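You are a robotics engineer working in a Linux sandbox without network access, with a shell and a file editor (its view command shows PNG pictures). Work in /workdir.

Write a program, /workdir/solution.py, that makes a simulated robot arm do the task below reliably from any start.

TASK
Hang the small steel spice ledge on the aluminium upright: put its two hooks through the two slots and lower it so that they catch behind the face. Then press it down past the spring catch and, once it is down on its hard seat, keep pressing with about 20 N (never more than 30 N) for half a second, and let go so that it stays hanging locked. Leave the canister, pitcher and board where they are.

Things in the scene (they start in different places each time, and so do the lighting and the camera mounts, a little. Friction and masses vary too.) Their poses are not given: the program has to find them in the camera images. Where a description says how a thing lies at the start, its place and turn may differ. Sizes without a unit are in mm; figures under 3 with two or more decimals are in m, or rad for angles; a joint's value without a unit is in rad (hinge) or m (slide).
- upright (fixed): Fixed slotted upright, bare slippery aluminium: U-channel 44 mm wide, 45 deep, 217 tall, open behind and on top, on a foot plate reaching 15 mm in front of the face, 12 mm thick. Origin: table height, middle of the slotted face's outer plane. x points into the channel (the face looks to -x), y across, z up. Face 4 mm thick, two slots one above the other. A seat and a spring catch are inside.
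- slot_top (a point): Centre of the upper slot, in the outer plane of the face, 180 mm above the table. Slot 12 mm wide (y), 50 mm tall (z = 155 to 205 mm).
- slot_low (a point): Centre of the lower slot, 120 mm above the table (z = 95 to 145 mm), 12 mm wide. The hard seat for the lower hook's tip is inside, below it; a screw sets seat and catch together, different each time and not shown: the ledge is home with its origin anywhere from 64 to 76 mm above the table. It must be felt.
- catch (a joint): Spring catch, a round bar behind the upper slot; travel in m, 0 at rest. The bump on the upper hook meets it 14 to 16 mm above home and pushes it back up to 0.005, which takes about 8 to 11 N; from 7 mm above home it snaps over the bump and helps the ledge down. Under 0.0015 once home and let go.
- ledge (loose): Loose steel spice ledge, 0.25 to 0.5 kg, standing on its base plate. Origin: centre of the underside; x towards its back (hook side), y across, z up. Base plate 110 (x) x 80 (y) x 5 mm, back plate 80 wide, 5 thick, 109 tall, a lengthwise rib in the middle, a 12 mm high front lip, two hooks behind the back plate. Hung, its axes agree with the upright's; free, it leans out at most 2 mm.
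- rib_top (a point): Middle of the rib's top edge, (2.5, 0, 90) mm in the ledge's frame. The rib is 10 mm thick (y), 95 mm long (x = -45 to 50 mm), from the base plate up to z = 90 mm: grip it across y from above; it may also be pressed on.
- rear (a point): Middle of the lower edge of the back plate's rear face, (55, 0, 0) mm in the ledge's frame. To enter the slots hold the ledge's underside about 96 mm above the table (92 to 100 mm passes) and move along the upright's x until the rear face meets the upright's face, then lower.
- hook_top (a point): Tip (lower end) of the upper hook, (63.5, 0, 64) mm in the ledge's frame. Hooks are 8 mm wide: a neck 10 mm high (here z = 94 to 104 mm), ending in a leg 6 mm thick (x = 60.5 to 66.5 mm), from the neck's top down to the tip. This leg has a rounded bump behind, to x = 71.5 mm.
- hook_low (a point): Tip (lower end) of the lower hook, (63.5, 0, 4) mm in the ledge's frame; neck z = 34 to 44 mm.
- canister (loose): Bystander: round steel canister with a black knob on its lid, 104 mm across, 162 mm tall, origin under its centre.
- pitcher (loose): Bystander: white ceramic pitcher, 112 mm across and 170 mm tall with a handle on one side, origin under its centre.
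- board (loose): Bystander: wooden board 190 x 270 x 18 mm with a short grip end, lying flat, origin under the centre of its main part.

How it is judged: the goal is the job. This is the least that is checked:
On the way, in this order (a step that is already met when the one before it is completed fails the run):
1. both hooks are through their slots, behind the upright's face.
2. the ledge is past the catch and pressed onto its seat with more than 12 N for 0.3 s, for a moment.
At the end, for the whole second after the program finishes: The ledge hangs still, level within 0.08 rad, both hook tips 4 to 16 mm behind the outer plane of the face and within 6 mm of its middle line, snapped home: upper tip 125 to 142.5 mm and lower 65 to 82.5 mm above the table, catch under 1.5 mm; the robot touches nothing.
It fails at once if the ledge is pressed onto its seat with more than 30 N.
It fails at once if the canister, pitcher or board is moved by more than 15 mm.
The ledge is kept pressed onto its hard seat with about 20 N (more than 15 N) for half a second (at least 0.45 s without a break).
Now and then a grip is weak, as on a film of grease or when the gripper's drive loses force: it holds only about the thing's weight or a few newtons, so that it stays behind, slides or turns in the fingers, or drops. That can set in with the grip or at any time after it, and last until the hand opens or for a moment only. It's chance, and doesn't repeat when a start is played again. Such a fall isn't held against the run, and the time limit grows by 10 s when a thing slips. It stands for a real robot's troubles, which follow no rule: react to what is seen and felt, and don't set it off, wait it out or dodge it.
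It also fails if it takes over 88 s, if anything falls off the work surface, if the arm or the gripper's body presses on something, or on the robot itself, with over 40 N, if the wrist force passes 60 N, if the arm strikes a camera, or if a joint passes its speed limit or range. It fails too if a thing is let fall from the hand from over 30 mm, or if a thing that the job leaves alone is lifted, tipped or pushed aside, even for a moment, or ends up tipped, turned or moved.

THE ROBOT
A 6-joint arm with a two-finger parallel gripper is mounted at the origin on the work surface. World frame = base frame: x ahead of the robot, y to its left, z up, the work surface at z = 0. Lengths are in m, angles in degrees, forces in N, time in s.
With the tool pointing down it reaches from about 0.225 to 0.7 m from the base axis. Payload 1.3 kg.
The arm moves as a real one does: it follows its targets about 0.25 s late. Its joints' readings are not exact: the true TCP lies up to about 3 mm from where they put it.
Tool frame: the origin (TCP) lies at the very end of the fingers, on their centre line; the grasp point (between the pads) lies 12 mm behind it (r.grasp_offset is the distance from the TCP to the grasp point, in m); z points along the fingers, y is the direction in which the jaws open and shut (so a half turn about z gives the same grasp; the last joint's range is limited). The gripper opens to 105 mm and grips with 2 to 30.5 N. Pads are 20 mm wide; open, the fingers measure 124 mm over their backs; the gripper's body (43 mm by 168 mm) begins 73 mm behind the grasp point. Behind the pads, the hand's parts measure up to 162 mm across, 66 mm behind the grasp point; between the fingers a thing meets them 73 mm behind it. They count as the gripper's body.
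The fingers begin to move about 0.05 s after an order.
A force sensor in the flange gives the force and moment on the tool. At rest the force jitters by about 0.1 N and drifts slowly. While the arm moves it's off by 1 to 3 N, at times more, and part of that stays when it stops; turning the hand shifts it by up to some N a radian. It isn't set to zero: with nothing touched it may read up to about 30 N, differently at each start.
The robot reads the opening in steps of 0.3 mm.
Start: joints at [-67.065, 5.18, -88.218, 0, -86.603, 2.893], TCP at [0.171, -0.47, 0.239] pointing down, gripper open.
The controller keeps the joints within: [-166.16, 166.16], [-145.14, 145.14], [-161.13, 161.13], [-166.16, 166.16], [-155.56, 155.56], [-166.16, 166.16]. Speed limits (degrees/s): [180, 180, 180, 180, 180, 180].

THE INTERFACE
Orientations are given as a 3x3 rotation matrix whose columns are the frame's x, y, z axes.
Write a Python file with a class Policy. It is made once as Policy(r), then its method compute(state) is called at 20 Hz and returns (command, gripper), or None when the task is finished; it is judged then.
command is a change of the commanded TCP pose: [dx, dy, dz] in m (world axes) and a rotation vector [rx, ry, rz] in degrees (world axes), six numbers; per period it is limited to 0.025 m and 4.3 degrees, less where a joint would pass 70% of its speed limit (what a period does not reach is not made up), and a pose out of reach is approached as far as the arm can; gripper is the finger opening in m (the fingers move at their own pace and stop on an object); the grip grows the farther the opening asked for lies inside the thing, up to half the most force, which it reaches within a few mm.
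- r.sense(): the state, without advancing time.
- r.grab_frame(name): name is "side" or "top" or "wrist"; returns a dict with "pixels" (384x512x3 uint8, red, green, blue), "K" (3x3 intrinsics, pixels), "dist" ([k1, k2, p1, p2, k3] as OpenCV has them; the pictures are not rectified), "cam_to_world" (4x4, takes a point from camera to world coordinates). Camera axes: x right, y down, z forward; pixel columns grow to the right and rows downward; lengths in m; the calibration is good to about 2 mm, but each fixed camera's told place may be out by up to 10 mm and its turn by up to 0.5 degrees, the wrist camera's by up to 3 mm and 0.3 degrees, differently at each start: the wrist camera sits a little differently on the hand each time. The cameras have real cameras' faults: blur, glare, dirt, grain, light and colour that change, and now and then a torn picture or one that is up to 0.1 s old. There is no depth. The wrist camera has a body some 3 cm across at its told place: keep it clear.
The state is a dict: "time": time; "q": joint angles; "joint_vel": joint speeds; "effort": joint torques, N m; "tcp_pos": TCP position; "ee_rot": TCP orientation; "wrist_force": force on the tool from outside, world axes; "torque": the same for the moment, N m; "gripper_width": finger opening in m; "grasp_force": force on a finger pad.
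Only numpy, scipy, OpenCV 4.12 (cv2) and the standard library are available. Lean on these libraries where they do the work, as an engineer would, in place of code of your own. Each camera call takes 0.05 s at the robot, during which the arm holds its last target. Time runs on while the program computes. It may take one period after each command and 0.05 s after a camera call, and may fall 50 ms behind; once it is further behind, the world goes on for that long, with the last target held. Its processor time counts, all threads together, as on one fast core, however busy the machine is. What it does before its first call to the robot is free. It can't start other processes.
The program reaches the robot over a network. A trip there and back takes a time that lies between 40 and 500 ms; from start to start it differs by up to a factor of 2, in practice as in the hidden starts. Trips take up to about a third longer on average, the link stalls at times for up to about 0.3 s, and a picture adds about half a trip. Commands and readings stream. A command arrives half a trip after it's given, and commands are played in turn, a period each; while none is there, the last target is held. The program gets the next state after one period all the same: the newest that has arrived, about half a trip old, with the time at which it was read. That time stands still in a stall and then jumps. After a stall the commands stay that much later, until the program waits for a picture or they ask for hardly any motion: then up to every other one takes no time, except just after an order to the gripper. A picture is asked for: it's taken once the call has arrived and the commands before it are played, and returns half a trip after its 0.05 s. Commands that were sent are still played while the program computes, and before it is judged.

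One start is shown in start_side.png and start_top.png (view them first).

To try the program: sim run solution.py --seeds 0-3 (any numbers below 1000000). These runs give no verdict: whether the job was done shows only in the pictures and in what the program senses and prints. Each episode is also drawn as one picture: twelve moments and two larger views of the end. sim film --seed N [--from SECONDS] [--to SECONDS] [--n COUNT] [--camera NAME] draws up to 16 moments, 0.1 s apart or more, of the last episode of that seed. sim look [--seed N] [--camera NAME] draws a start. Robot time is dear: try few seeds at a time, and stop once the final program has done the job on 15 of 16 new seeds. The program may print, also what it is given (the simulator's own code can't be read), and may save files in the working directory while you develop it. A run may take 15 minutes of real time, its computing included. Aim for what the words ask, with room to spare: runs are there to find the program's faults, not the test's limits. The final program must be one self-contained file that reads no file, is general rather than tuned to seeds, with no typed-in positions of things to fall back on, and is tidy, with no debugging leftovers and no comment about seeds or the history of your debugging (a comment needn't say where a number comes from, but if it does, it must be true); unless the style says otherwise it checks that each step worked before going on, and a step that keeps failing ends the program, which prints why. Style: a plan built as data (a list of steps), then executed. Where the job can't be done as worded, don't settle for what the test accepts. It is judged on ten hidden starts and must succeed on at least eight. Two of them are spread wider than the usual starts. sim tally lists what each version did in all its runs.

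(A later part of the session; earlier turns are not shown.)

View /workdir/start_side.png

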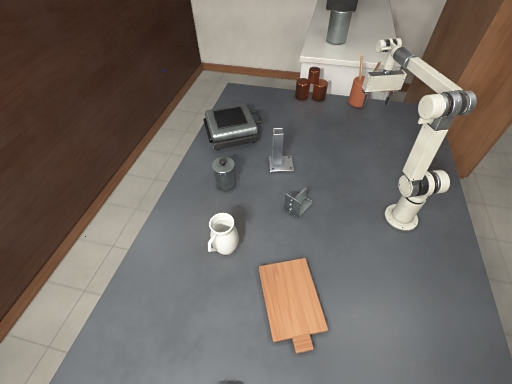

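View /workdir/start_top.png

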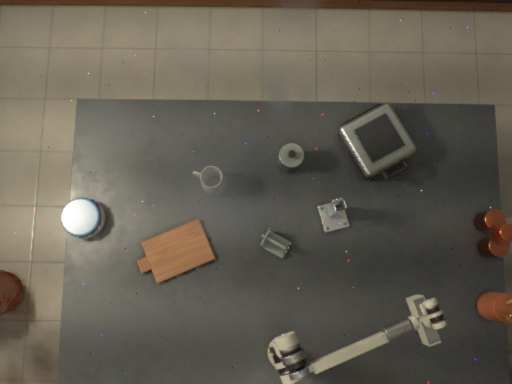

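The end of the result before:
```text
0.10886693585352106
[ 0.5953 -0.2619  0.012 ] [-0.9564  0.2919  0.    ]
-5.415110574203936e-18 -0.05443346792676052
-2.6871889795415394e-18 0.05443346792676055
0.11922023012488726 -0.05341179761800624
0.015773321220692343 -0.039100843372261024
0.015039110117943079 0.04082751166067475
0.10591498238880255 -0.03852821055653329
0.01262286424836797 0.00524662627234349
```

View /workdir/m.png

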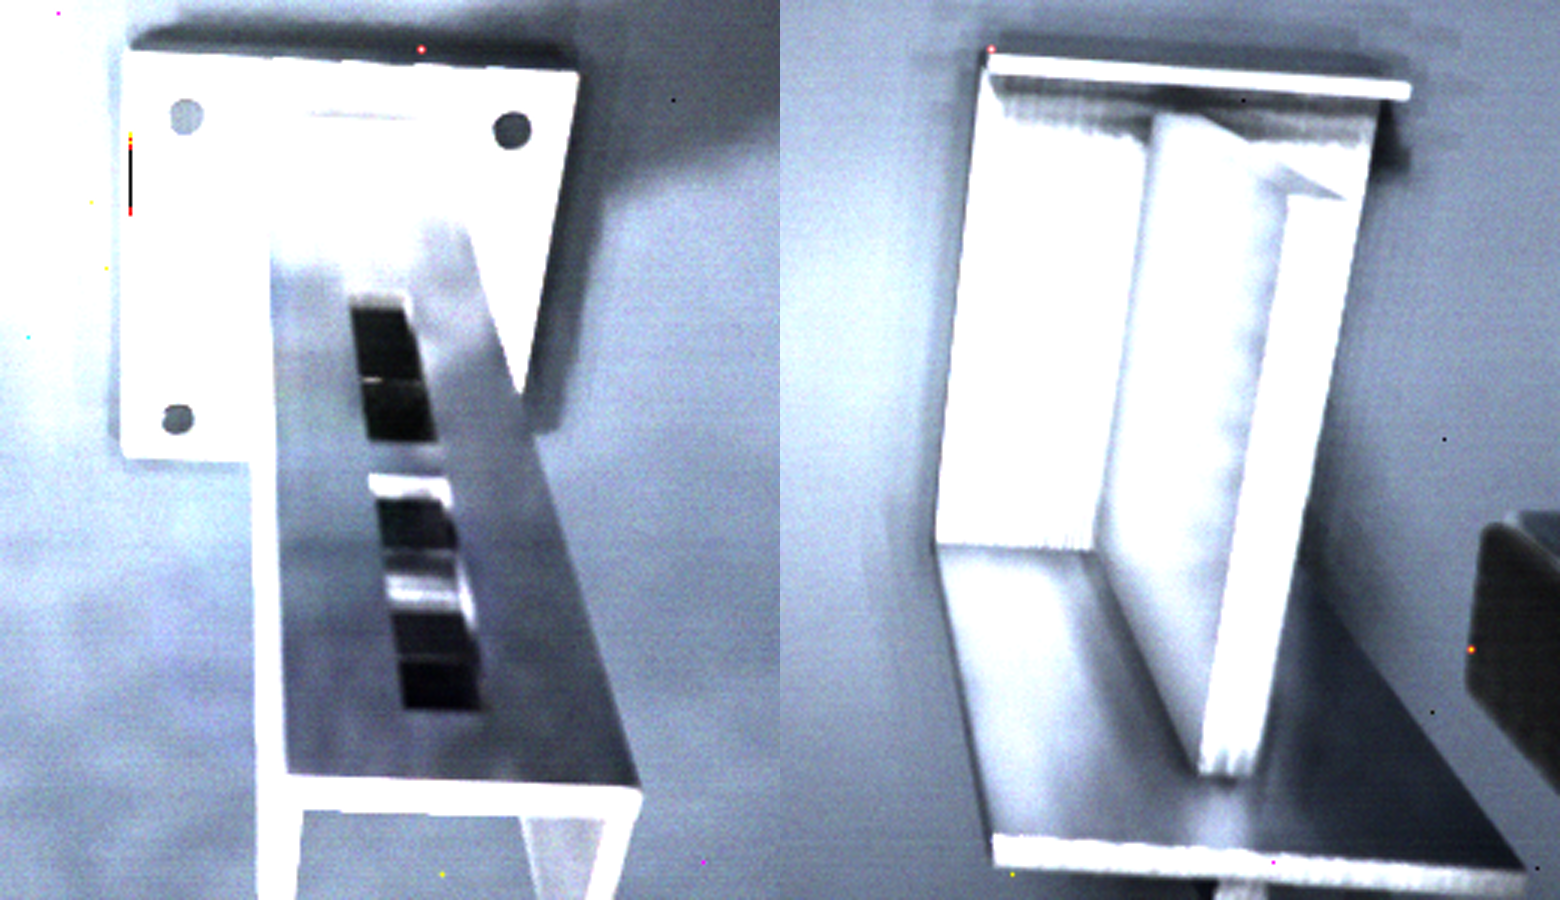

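```bash
cd /workdir; cat > dev/vision.py <<'E'
import itertools

import cv2
import numpy as np
from scipy import ndimage, optimize, sparse
from scipy.sparse import csgraph
from scipy.spatial.transform import Rotation

MM = 1e-3


# ---------------------------------------------------------------- geometry

def pose(x=0.0, y=0.0, z=0.0, yaw=0.0):
    """4x4 transform of a level frame; yaw in degrees."""
    c, s = np.cos(np.radians(yaw)), np.sin(np.radians(yaw))
    return np.array([[c, -s, 0, x], [s, c, 0, y], [0, 0, 1, z], [0, 0, 0, 1.0]])


def apply(T, points):
    return np.asarray(points) @ T[:3, :3].T + T[:3, 3]


def yaw_of(T):
    return np.degrees(np.arctan2(T[1, 0], T[0, 0]))


def wrap(angle):
    return (angle + 180) % 360 - 180


def nudged(T, change, pivot):
    """T shifted by change[:3] and turned by change[3:] (rad) about pivot, in its own axes."""
    D = np.eye(4)
    D[:3, :3] = cv2.Rodrigues(np.array(change[3:], float))[0]
    D[:3, 3] = change[:3] + pivot - D[:3, :3] @ pivot
    return T @ D


class Shape:
    """A union of boxes (x0, x1, y0, y1, z0, z1 in mm), with points sampled along its edges."""

    def __init__(self, boxes, spacing):
        boxes = np.array(boxes, float).reshape(-1, 3, 2) * MM
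        self.low, self.high = boxes[..., 0], boxes[..., 1]
        self.centre = (self.low.min(0) + self.high.max(0)) / 2
        points, tangents, weights = [], [], []
        unit = np.eye(3)
        for box, a in itertools.product(boxes, range(3)):
            b, c = (a + 1) % 3, (a + 2) % 3
            along = (np.arange(-250, 250, spacing) + 0.37) * MM
            along = along[(along > box[a, 0]) & (along < box[a, 1])]
            for u, v in itertools.product(box[b], box[c]):
                line = np.outer(along, unit[a]) + u * unit[b] + v * unit[c]
                filled = sum(self._inside(line + 1e-4 * (i * unit[b] + j * unit[c]))
                             for i in (-1, 1) for j in (-1, 1))
                crease = filled % 2 == 1
                points.append(line[crease])
                tangents.append(np.tile(unit[a], (crease.sum(), 1)))
                # Inner corners of shiny metal show less clearly than outer ones.
                weights.append(np.where(filled[crease] == 1, 1.0, 0.4))
        self.points, self.tangents, self.weights = map(np.concatenate, (points, tangents, weights))

    def _inside(self, points):
        p = points[:, None]
        return ((p > self.low) & (p < self.high)).all(2).any(1).astype(int)

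    def hides(self, points, eye):
        """Which of the points the shape hides from the eye (all in the shape's frame)."""
        ray = eye - points
        ray = ray / np.linalg.norm(ray, axis=1, keepdims=True) + 1e-9
        near, far = 2e-4, np.inf
        for a in range(3):
            t0 = (self.low[:, a, None] - points[:, a]) / ray[:, a]
            t1 = (self.high[:, a, None] - points[:, a]) / ray[:, a]
            near, far = np.maximum(near, np.minimum(t0, t1)), np.minimum(far, np.maximum(t0, t1))
        return (near < far).any(0)


UPRIGHT_BOXES = [
    (-15, 105, -55, 55, 0, 12),                                               # foot plate
    (0, 4, -22, -6, 12, 217), (0, 4, 6, 22, 12, 217),                         # face beside the slots
    (0, 4, -6, 6, 12, 95), (0, 4, -6, 6, 145, 155), (0, 4, -6, 6, 205, 217),  # face between them
    (4, 45, -22, -18, 12, 217), (4, 45, 18, 22, 12, 217)]                     # side walls
LEDGE_BOXES = [
    (-55, 55, -40, 40, 0, 5), (50, 55, -40, 40, 5, 109),                      # base and back plate
    (-45, 50, -5, 5, 5, 90), (-55, -51, -40, 40, 5, 17),                      # rib and lip
    (55, 66.5, -4, 4, 94, 104), (60.5, 66.5, -4, 4, 64, 94),                  # upper hook
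    (55, 66.5, -4, 4, 34, 44), (60.5, 66.5, -4, 4, 4, 34)]                    # lower hook
UPRIGHT, UPRIGHT_COARSE = Shape(UPRIGHT_BOXES, 2), Shape(UPRIGHT_BOXES, 8)
LEDGE, LEDGE_COARSE = Shape(LEDGE_BOXES, 1.5), Shape(LEDGE_BOXES, 6)


# ------------------------------------------------------------------ vision

class View:
    """A rectified picture, with the means to match edge models against it."""

    def __init__(self, frames, zoom=1):
        last = frames[-1]
        grey = np.median([f["pixels"].astype(np.float32).mean(2) for f in frames], axis=0)
        self.K = last["K"].copy()
        self.K[:2] *= zoom
        self.size = np.array(grey.shape[::-1]) * zoom
        maps = cv2.initUndistortRectifyMap(last["K"], last["dist"], None, self.K,
                                           tuple(self.size), cv2.CV_32FC1)
        self.grey = cv2.remap(grey, *maps, cv2.INTER_CUBIC, borderMode=cv2.BORDER_REPLICATE)
        self.camera = np.array(last["cam_to_world"])
        self.to_camera = np.linalg.inv(self.camera)
        self.occluders = []
        self._fields = {}

    def project(self, points):
        p = apply(self.to_camera, points) @ self.K.T
        return p[..., :2] / np.maximum(p[..., 2:], 1e-3)

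    def on_plane(self, pixel, z):
        ray = self.camera[:3, :3] @ np.linalg.solve(self.K, [*pixel, 1])
        return self.camera[:3, 3] + ray * (z - self.camera[2, 3]) / ray[2]

    def field(self, blur):
        """Gradient (complex), its noise level, and edge direction (doubled angle, saturating)."""
        if blur not in self._fields:
            smooth = cv2.GaussianBlur(self.grey, None, blur)
            g = cv2.Sobel(smooth, -1, 1, 0) + 1j * cv2.Sobel(smooth, -1, 0, 1)
            size = np.abs(g)
            noise = max(float(np.median(size[::4, ::4])), 2.0)
            self._fields[blur] = g, noise, g * g / (size ** 2 + (4 * noise) ** 2)
        return self._fields[blur]

    def edges(self, shape, T):
        """The shape's visible edge points: own coordinates, pixels, normals (complex), weights."""
        world = apply(T, shape.points)
        uv = self.project(world)
        seen = np.flatnonzero(((uv > 3) & (uv < self.size - 4)).all(1))
        for solid, place in [(shape, T)] + self.occluders:
            back = np.linalg.inv(place)
            seen = seen[~solid.hides(apply(back, world[seen]), apply(back, self.camera[:3, 3]))]
        d = self.project(world[seen] + MM * shape.tangents[seen] @ T[:3, :3].T) - uv[seen]
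        normal = d[:, 1] - 1j * d[:, 0] + 1e-9
        length = np.abs(normal)
        return shape.points[seen], uv[seen], normal / length, shape.weights[seen] * length

    def match(self, uv, normal, weight, blur, reach=0, stride=1):
        """Best agreement (-1 to 1) of edge points with the picture, and the shift that gives it."""
        if len(uv) < 10:
            return -1.0, np.zeros(2)
        steps = np.arange(-(reach // stride), reach // stride + 1) * stride
        u, v = (np.clip(np.rint(uv[:, a]).astype(int) + steps[:, None], 0, self.size[a] - 1)
                for a in (0, 1))
        wanted = (np.conj(normal ** 2) * weight / weight.sum()).astype(np.complex64)
        score = (self.field(blur)[2].take(v[:, None] * self.size[0] + u) * wanted).real.sum(2)
        row, column = np.unravel_index(score.argmax(), score.shape)
        return float(score[row, column]), np.array([steps[column], steps[row]])

    def score(self, shape, T):
        return self.match(*self.edges(shape, T)[1:], blur=1.0)[0]

    def search(self, shape, guesses, blur, reach, stride):
        """Slide each guessed pose horizontally to its best match; (score, pose), best first."""
        found = []
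        for T in guesses:
            score, shift = self.match(*self.edges(shape, T)[1:], blur, reach, stride)
            centre = apply(T, shape.centre)
            move = self.on_plane(self.project(centre) + shift, centre[2]) - centre
            found.append((score, pose(*move) @ T))
        return sorted(found, key=lambda f: -f[0])

    def refine(self, shape, T, spread, reaches=(8, 6, 4, 3, 2)):
        """Pull the model's edges onto the picture's; spread is T's uncertainty (mm, degrees)."""
        spread = np.r_[np.array(spread[:3]) * MM, np.radians(spread[3:])]
        gradient, noise, _ = self.field(1.0)
        x = np.zeros(6)
        for reach in reaches:
            points, uv, normal, weight = self.edges(shape, nudged(T, x * spread, shape.centre))
            if len(uv) < 10:
                break
            n = np.c_[normal.real, normal.imag]
            steps = np.arange(-reach - 0.25, reach + 0.3, 0.25)
            lines = uv[:, None] + steps[:, None] * n[:, None]
            g = cv2.remap(gradient.view(np.float32).reshape(*gradient.shape, 2),
                          lines.astype(np.float32), None, cv2.INTER_CUBIC)
            g = (g[..., 0] + 1j * g[..., 1]) * np.conj(normal)[:, None]
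            edge = np.abs(g.real)
            peak = (edge == ndimage.maximum_filter1d(edge, 5, axis=1)) & (edge > 2 * np.abs(g.imag))
            peak[:, [0, -1]] = False
            merit = peak * edge ** 2 / (edge ** 2 + (6 * noise) ** 2)
            best = (merit * np.exp(-(steps / reach) ** 2)).argmax(1)
            rows = np.arange(len(best))
            target = lines[rows, best]
            trust = merit[rows, best] * weight * 60 / weight.sum()

            def misfit(x):
                at = self.project(apply(nudged(T, x * spread, shape.centre), points))
                return ((at - target) * n).sum(1)

            for _ in range(2):
                w = np.sqrt(trust / (1 + (misfit(x) * 2.5 / reach) ** 2))
                x = optimize.leastsq(lambda x: np.r_[w * misfit(x), x], x, epsfcn=1e-8, xtol=1e-2)[0]
        T = nudged(T, x * spread, shape.centre)
        return self.score(shape, T), T


def best_of(fits):
    return max(fits, key=lambda f: f[0])


def turned(shape, centre, yaws):
    """Poses of the shape standing on the table with its middle above the given point."""
    return [pose(centre[0], centre[1], 0, yaw) @ pose(*-shape.centre[:2]) for yaw in yaws]


def busy_spots(top, count=14):
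    """Places within the arm's range where the top picture has a thing-sized clump of edges."""
    energy = cv2.GaussianBlur(np.abs(top.field(1.5)[2][::4, ::4]), None, 4)
    rows, columns = np.nonzero(energy == ndimage.maximum_filter(energy, 7))
    spots = [top.on_plane((4 * columns[i], 4 * rows[i]), 0.05)
             for i in np.argsort(-energy[rows, columns])]
    return [s for s in spots if s[0] > 0.25 and np.hypot(s[0], s[1]) < 0.8][:count]
E
cat > dev/t1.py <<'E'
import sys;sys.path.insert(0,'dev')
from vision import *
import pickle,glob,time
np.set_printoptions(precision=2,suppress=True)
def draw(v,S,T,z=2):
    im=cv2.cvtColor(cv2.resize((255*(np.clip(v.grey,0,255)/255)**2.5).astype(np.uint8),None,fx=z,fy=z,interpolation=cv2.INTER_CUBIC),8)
    for p in v.edges(S,T)[1]: cv2.circle(im,tuple(np.rint((p+.5)*z-.5).astype(int)),1,(0,0,255),-1)
    return im
def show(T): return T[:3,3]*1000,Rotation.from_matrix(T[:3,:3]).as_euler('ZYX',degrees=True)
if __name__=='__main__':
  o,l=pickle.load(open(glob.glob('data/p1*')[0],'rb'))
  W=[View([f]) for n,f,s in o if n=='wrist'];I=[]
  for k,v in enumerate(W):
    t=time.time()
    S,C,c=(UPRIGHT,UPRIGHT_COARSE,(.54,-.25)) if k<3 else (LEDGE,LEDGE_COARSE,(.54,.07))
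    r=v.search(C,turned(C,c,range(0,360,6)),2.5,45,3)
    r=v.search(C,[T for _,T in r[:5]],1.5,8,1)
    f=[v.refine(S,T,(20,20,3,.3,.3,10)) for _,T in r[:3]]
    s,T=best_of(f);print([round(a,2) for a,_ in r],[round(a,2) for a,_ in f],show(T),time.time()-t)
    I.append(draw(v,S,T))
  cv2.imwrite('m.png',np.vstack([np.hstack(I[0:2]),np.hstack(I[3:5])]))
E
python3 dev/t1.py
```

View /workdir/m.png

```text
[0.62, 0.51, 0.46, 0.41, 0.41] [0.62, 0.62, 0.43] (array([ 582.71, -258.  ,    2.8 ]), array([163.05,  -0.03,  -0.11])) 0.12989330291748047
[0.6, 0.57, 0.5, 0.45, 0.28] [0.57, 0.54, 0.49] (array([ 581.93, -258.15,   -0.16]), array([162.36,  -0.13,  -0.2 ])) 0.12114262580871582
[0.63, 0.58, 0.57, 0.48, 0.47] [0.63, 0.55, 0.5] (array([ 581.5 , -257.93,    0.06]), array([163.13,   0.02,  -0.37])) 0.10303497314453125
[0.65, 0.49, 0.45, 0.43, 0.34] [0.67, 0.51, 0.42] (array([539.43,  74.54,   1.57]), array([-108.86,    0.11,   -0.06])) 0.13892269134521484
[0.81, 0.46, 0.45, 0.41, 0.31] [0.81, 0.82, 0.5] (array([540.69,  73.06,  -0.33]), array([-109.25,    0.02,   -0.19])) 0.13851666450500488
```

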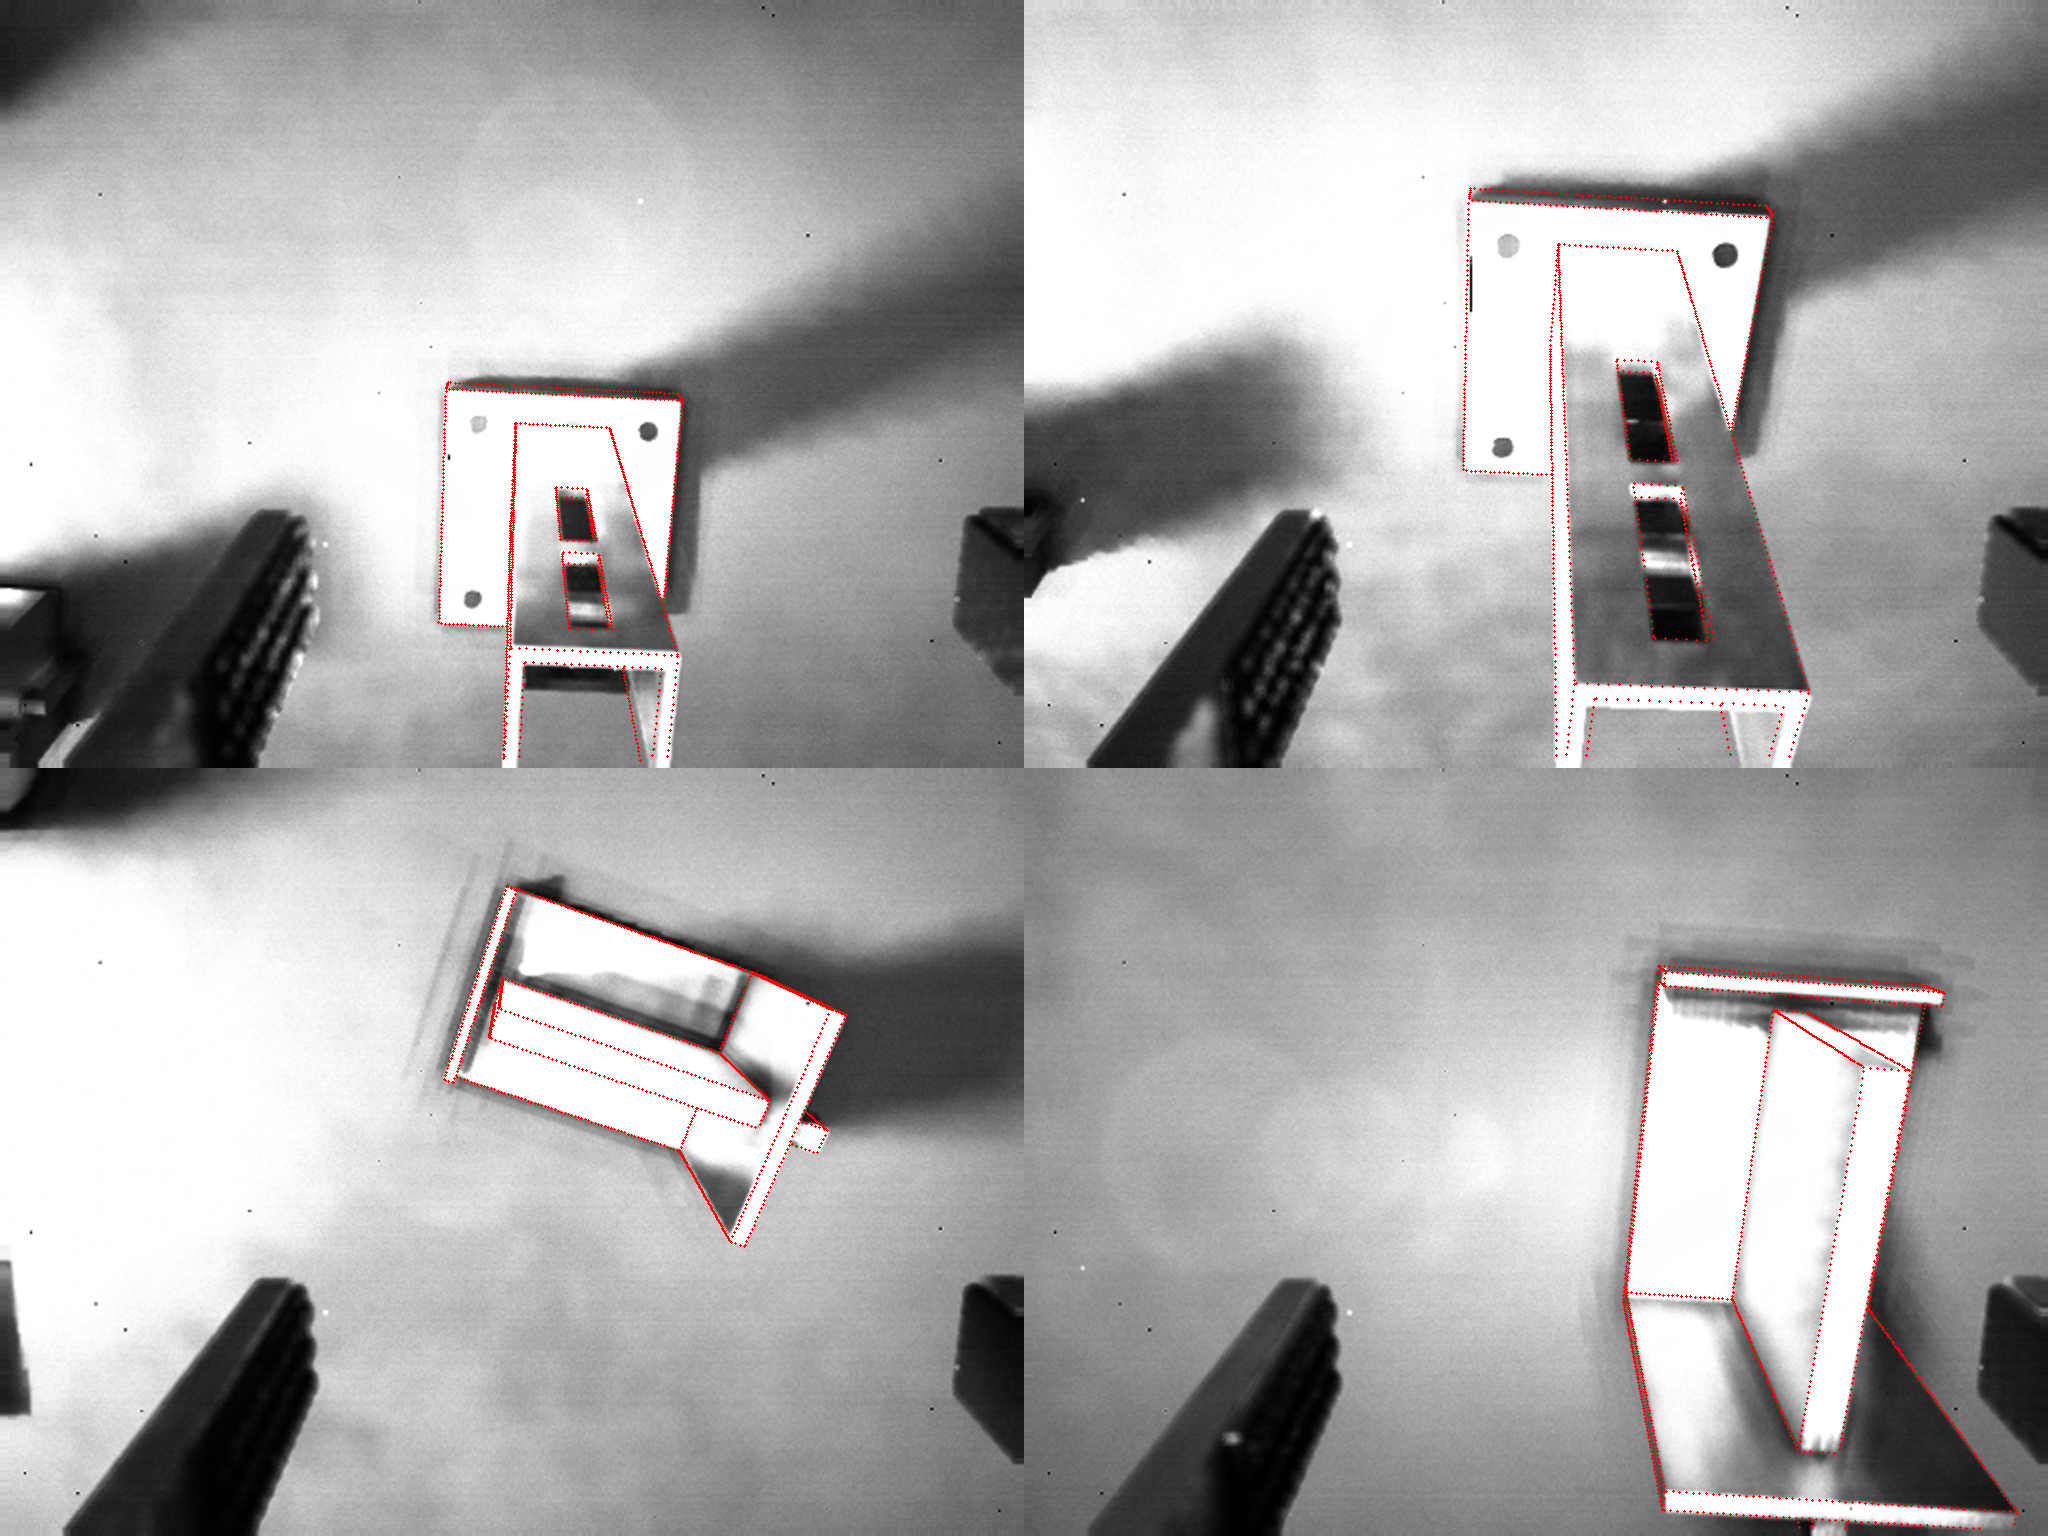

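```bash
cd /workdir; sed -i 's/(4, 45, -22, -18, 12, 217), (4, 45, 18, 22, 12, 217)/(4, 45, -22, -17, 12, 217), (4, 45, 17, 22, 12, 217)/' dev/vision.py
python3 - <<'E'
s=open('dev/vision.py').read()
s=s[:s.index('def busy_spots')]+'''def busy_spots(top, count=12):
    """Places within the arm's range where the top picture has a thing-sized clump of edges."""
    energy = cv2.GaussianBlur(np.abs(top.field(1.5)[2]), None, 14)[::4, ::4]
    rows, columns = np.nonzero(energy == ndimage.maximum_filter(energy, 9))
    spots = [top.on_plane((4 * columns[i], 4 * rows[i]), 0.06)
             for i in np.argsort(-energy[rows, columns])]
    return [s for s in spots if s[0] > 0.25 and np.hypot(s[0], s[1]) < 0.8][:count]


def candidates(top, shape, spots):
    """The shape's best fit to the top picture near each spot; (score, pose), best first."""
    rough = [top.search(shape, turned(shape, spot, range(0, 360, 15)), 2.0, 20, 2)[:4]
             for spot in spots]
    found = []
    for fits in sorted(rough, key=lambda fits: -fits[0][0])[:5]:
        guesses = [guess for _, T in fits for guess in
                   turned(shape, apply(T, shape.centre), yaw_of(T) + np.arange(-8, 9, 4))]
        found.append(top.search(shape, guesses, 1.0, 3, 1)[0])
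    return sorted(found, key=lambda f: -f[0])


def find_ring(top, radius, height, taken):
    """Centre of the best round rim of this size in the top picture, away from taken places."""
    scale = top.K[0, 0] / (top.camera[2, 3] - height) * -top.camera[2, 2]
    half = int(radius * scale) + 5
    offset = np.add.outer(1j * np.arange(-half, half + 1), np.arange(-half, half + 1)) + 1e-9
    ring = np.exp(-(np.abs(offset) - radius * scale) ** 2 / 2)
    ring = ring / ring.sum() * (offset / np.abs(offset)) ** 2
    direction = top.field(1.5)[2]
    score = (cv2.filter2D(direction.real.copy(), -1, ring.real.copy())
             + cv2.filter2D(direction.imag.copy(), -1, ring.imag.copy()))
    rows, columns = np.nonzero((score == cv2.dilate(score, np.ones((15, 15)))) & (score > 0.3))
    for i in np.argsort(-score[rows, columns]):
        centre = top.on_plane((columns[i], rows[i]), height)[:2]
        if (centre[0] > 0.3 and np.linalg.norm(centre) < 1.1
                and all(np.linalg.norm(centre - place) > 0.09 for place in taken)):
            return centre, score[rows[i], columns[i]]
    return None
'''
open('dev/vision.py','w').write(s)
E
cat > dev/t2.py <<'E'
from t1 import *
f0=pickle.load(open('data/p0.pkl','rb'))['top'];I=[]
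for i in [*range(1,7),*range(15,39)]:
    t=time.time()
    v=View([dict(f0,pixels=cv2.imread(f'pics/look_{i}.png'))],2)
    sp=busy_spots(v);U=candidates(v,UPRIGHT_COARSE,sp);uc=apply(U[0][1],UPRIGHT.centre)[:2]
    L=candidates(v,LEDGE_COARSE,[s for s in sp if np.linalg.norm(s[:2]-uc)>.08])
    tk=[uc,L[0][1][:2,3]]
    c,cs=find_ring(v,.052,.14,tk);p,ps=find_ring(v,.044,.17,tk+[c])
    print(i,len(sp),np.array([a for a,_ in U[:3]]),np.array([a for a,_ in L[:3]]),U[0][1][:2,3],round(yaw_of(U[0][1])%360),L[0][1][:2,3],round(yaw_of(L[0][1])%360),'%.2f %.2f'%(cs,ps),'%.3f'%np.linalg.norm(p-tk[1]),apply(np.linalg.inv(U[0][1]),[*c,0])[:2],'%.2f'%(time.time()-t))
    im=cv2.cvtColor(np.clip(v.grey,0,255).astype(np.uint8),8)
    for S,T in((UPRIGHT_COARSE,U[0][1]),(LEDGE_COARSE,L[0][1])):
        for q in np.rint(v.edges(S,T)[1]).astype(int): im[q[1],q[0]]=(0,0,255)
    for q,r,h,col in((c,.052,.14,(0,255,0)),(p,.044,.17,(255,0,0))):
        a=np.arange(0,6.28,.15)
        for q in np.rint(v.project(np.c_[q[0]+r*np.cos(a),q[1]+r*np.sin(a),h+0*a])).astype(int): im[q[1],q[0]]=col
    I.append(im[270:570,360:760])
cv2.imwrite('m.png',np.vstack([np.hstack(I[k:k+5]) for k in range(0,30,5)]))
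E
python3 dev/t2.py
```

View /workdir/m.png

```text
1 8 [0.6  0.38 0.36] [0.55 0.35 0.3 ] [ 0.58 -0.26] 165 [0.54 0.07] 251 0.90 0.88 0.282 [-0.15 -0.32] 0.43
2 10 [0.6  0.4  0.36] [0.55 0.33 0.33] [ 0.54 -0.09] 195 [0.51 0.09] 221 0.94 0.90 0.298 [-0.26 -0.08] 0.44
3 11 [0.48 0.3  0.26] [0.4  0.29 0.28] [ 0.63 -0.17] 161 [0.49 0.2 ] 240 0.70 0.83 0.255 [-0.12 -0.24] 0.46
4 12 [0.63 0.33 0.32] [0.56 0.37 0.31] [ 0.65 -0.24] 180 [0.56 0.04] 277 0.89 0.87 0.309 [-0.11 -0.21] 0.48
5 10 [0.61 0.37 0.31] [0.57 0.36 0.35] [ 0.58 -0.27] 165 [0.45 0.17] 251 0.85 0.87 0.282 [-0.14 -0.33] 0.42
6 10 [0.61 0.45 0.4 ] [0.49 0.38 0.32] [ 0.67 -0.2 ] 172 [0.58 0.01] 139 0.86 0.88 0.361 [-0.09 -0.22] 0.43
15 11 [0.62 0.36 0.25] [0.49 0.31 0.24] [ 0.55 -0.19] 176 [0.48 0.15] 323 0.87 0.72 0.307 [-0.19 -0.23] 0.45
16 8 [0.62 0.32 0.29] [0.58 0.32 0.23] [ 0.48 -0.09] 169 [0.52 0.15] 79 0.91 0.88 0.254 [-0.26 -0.15] 0.38
17 12 [0.64 0.35 0.35] [0.59 0.38 0.34] [ 0.57 -0.08] 187 [0.47 0.13] 154 0.94 0.89 0.286 [-0.2  -0.05] 0.45
18 11 [0.55 0.36 0.34] [0.48 0.48 0.3 ] [ 0.59 -0.14] 191 [0.47 0.14] 188 0.80 0.74 0.259 [-0.24 -0.14] 0.43
19 8 [0.64 0.4  0.37] [0.52 0.34 0.22] [ 0.55 -0.29] 165 [0.46 0.26] 218 0.92 0.87 0.257 [-0.18 -0.35] 0.35
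20 11 [0.58 0.35 0.31] [0.66 0.33 0.27] [ 0.64 -0.22] 165 [0.56 0.01] 45 0.89 0.84 0.286 [-0.11 -0.23] 0.42
21 12 [0.63 0.47 0.4 ] [0.59 0.33 0.28] [ 0.61 -0.21] 165 [0.44 0.24] 266 0.92 0.89 0.274 [-0.1  -0.25] 0.45
22 12 [0.55 0.28 0.27] [0.44 0.3  0.22] [ 0.61 -0.27] 172 [0.6 0.2] 221 0.82 0.75 0.142 [-0.15 -0.25] 0.46
23 11 [0.57 0.37 0.31] [0.6  0.34 0.25] [ 0.59 -0.18] 188 [0.49 0.28] 120 0.92 0.87 0.271 [-0.23 -0.2 ] 0.44
24 12 [0.56 0.45 0.39] [0.67 0.39 0.29] [ 0.53 -0.21] 161 [0.44 0.19] 26 0.94 0.86 0.263 [-0.24 -0.27] 0.46
25 12 [0.58 0.36 0.3 ] [0.49 0.34 0.31] [ 0.65 -0.12] 176 [0.55 0.08] 311 0.78 0.79 0.297 [-0.14 -0.1 ] 0.46
26 7 [0.62 0.35 0.29] [0.47 0.36 0.28] [ 0.53 -0.21] 173 [0.5  0.24] 45 0.88 0.89 0.243 [-0.23 -0.19] 0.35
27 11 [0.6  0.47 0.41] [0.63 0.39 0.31] [ 0.5  -0.29] 161 [0.6  0.18] 75 0.86 0.87 0.193 [-0.21 -0.4 ] 0.44
28 10 [0.61 0.4  0.39] [0.54 0.38 0.37] [ 0.56 -0.09] 165 [0.45 0.1 ] 90 0.89 0.88 0.311 [-0.2  -0.19] 0.40
29 11 [0.56 0.31 0.31] [0.56 0.55 0.33] [ 0.63 -0.26] 180 [0.53 0.15] 86 0.88 0.82 0.211 [-0.2  -0.26] 0.42
30 11 [0.57 0.39 0.35] [0.51 0.38 0.37] [ 0.55 -0.24] 165 [0.62 0.14] 221 0.93 0.90 0.208 [-0.18 -0.29] 0.43
31 10 [0.62 0.37 0.31] [0.52 0.35 0.26] [ 0.47 -0.19] 184 [0.6  0.18] 116 0.93 0.82 0.146 [-0.32 -0.18] 0.41
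32 12 [0.6  0.35 0.33] [0.56 0.38 0.35] [ 0.6  -0.11] 165 [0.56 0.2 ] 225 0.93 0.89 0.172 [-0.15 -0.12] 0.45
33 10 [0.65 0.38 0.36] [0.6  0.37 0.32] [ 0.57 -0.17] 176 [0.54 0.21] 225 0.93 0.87 0.140 [-0.2  -0.16] 0.41
34 11 [0.56 0.39 0.32] [0.44 0.43 0.33] [ 0.64 -0.35] 176 [0.45 0.24] 225 0.81 0.79 0.249 [-0.11 -0.4 ] 0.42
35 12 [0.64 0.37 0.33] [0.55 0.37 0.3 ] [ 0.67 -0.21] 184 [0.59 0.14] 195 0.92 0.90 0.200 [-0.14 -0.22] 0.44
36 6 [0.6  0.42 0.41] [0.63 0.35 0.22] [ 0.53 -0.32] 173 [0.47 0.05] 285 0.92 0.88 0.381 [-0.25 -0.31] 0.32
37 9 [0.62 0.43 0.35] [0.59 0.3  0.26] [ 0.68 -0.17] 161 [0.47 0.08] 158 0.91 0.78 0.408 [-0.06 -0.23] 0.38
38 12 [0.66 0.41 0.35] [0.49 0.32 0.3 ] [ 0.66 -0.28] 173 [ 0.54 -0.01] 158 0.93 0.89 0.342 [-0.06 -0.32] 0.44
```

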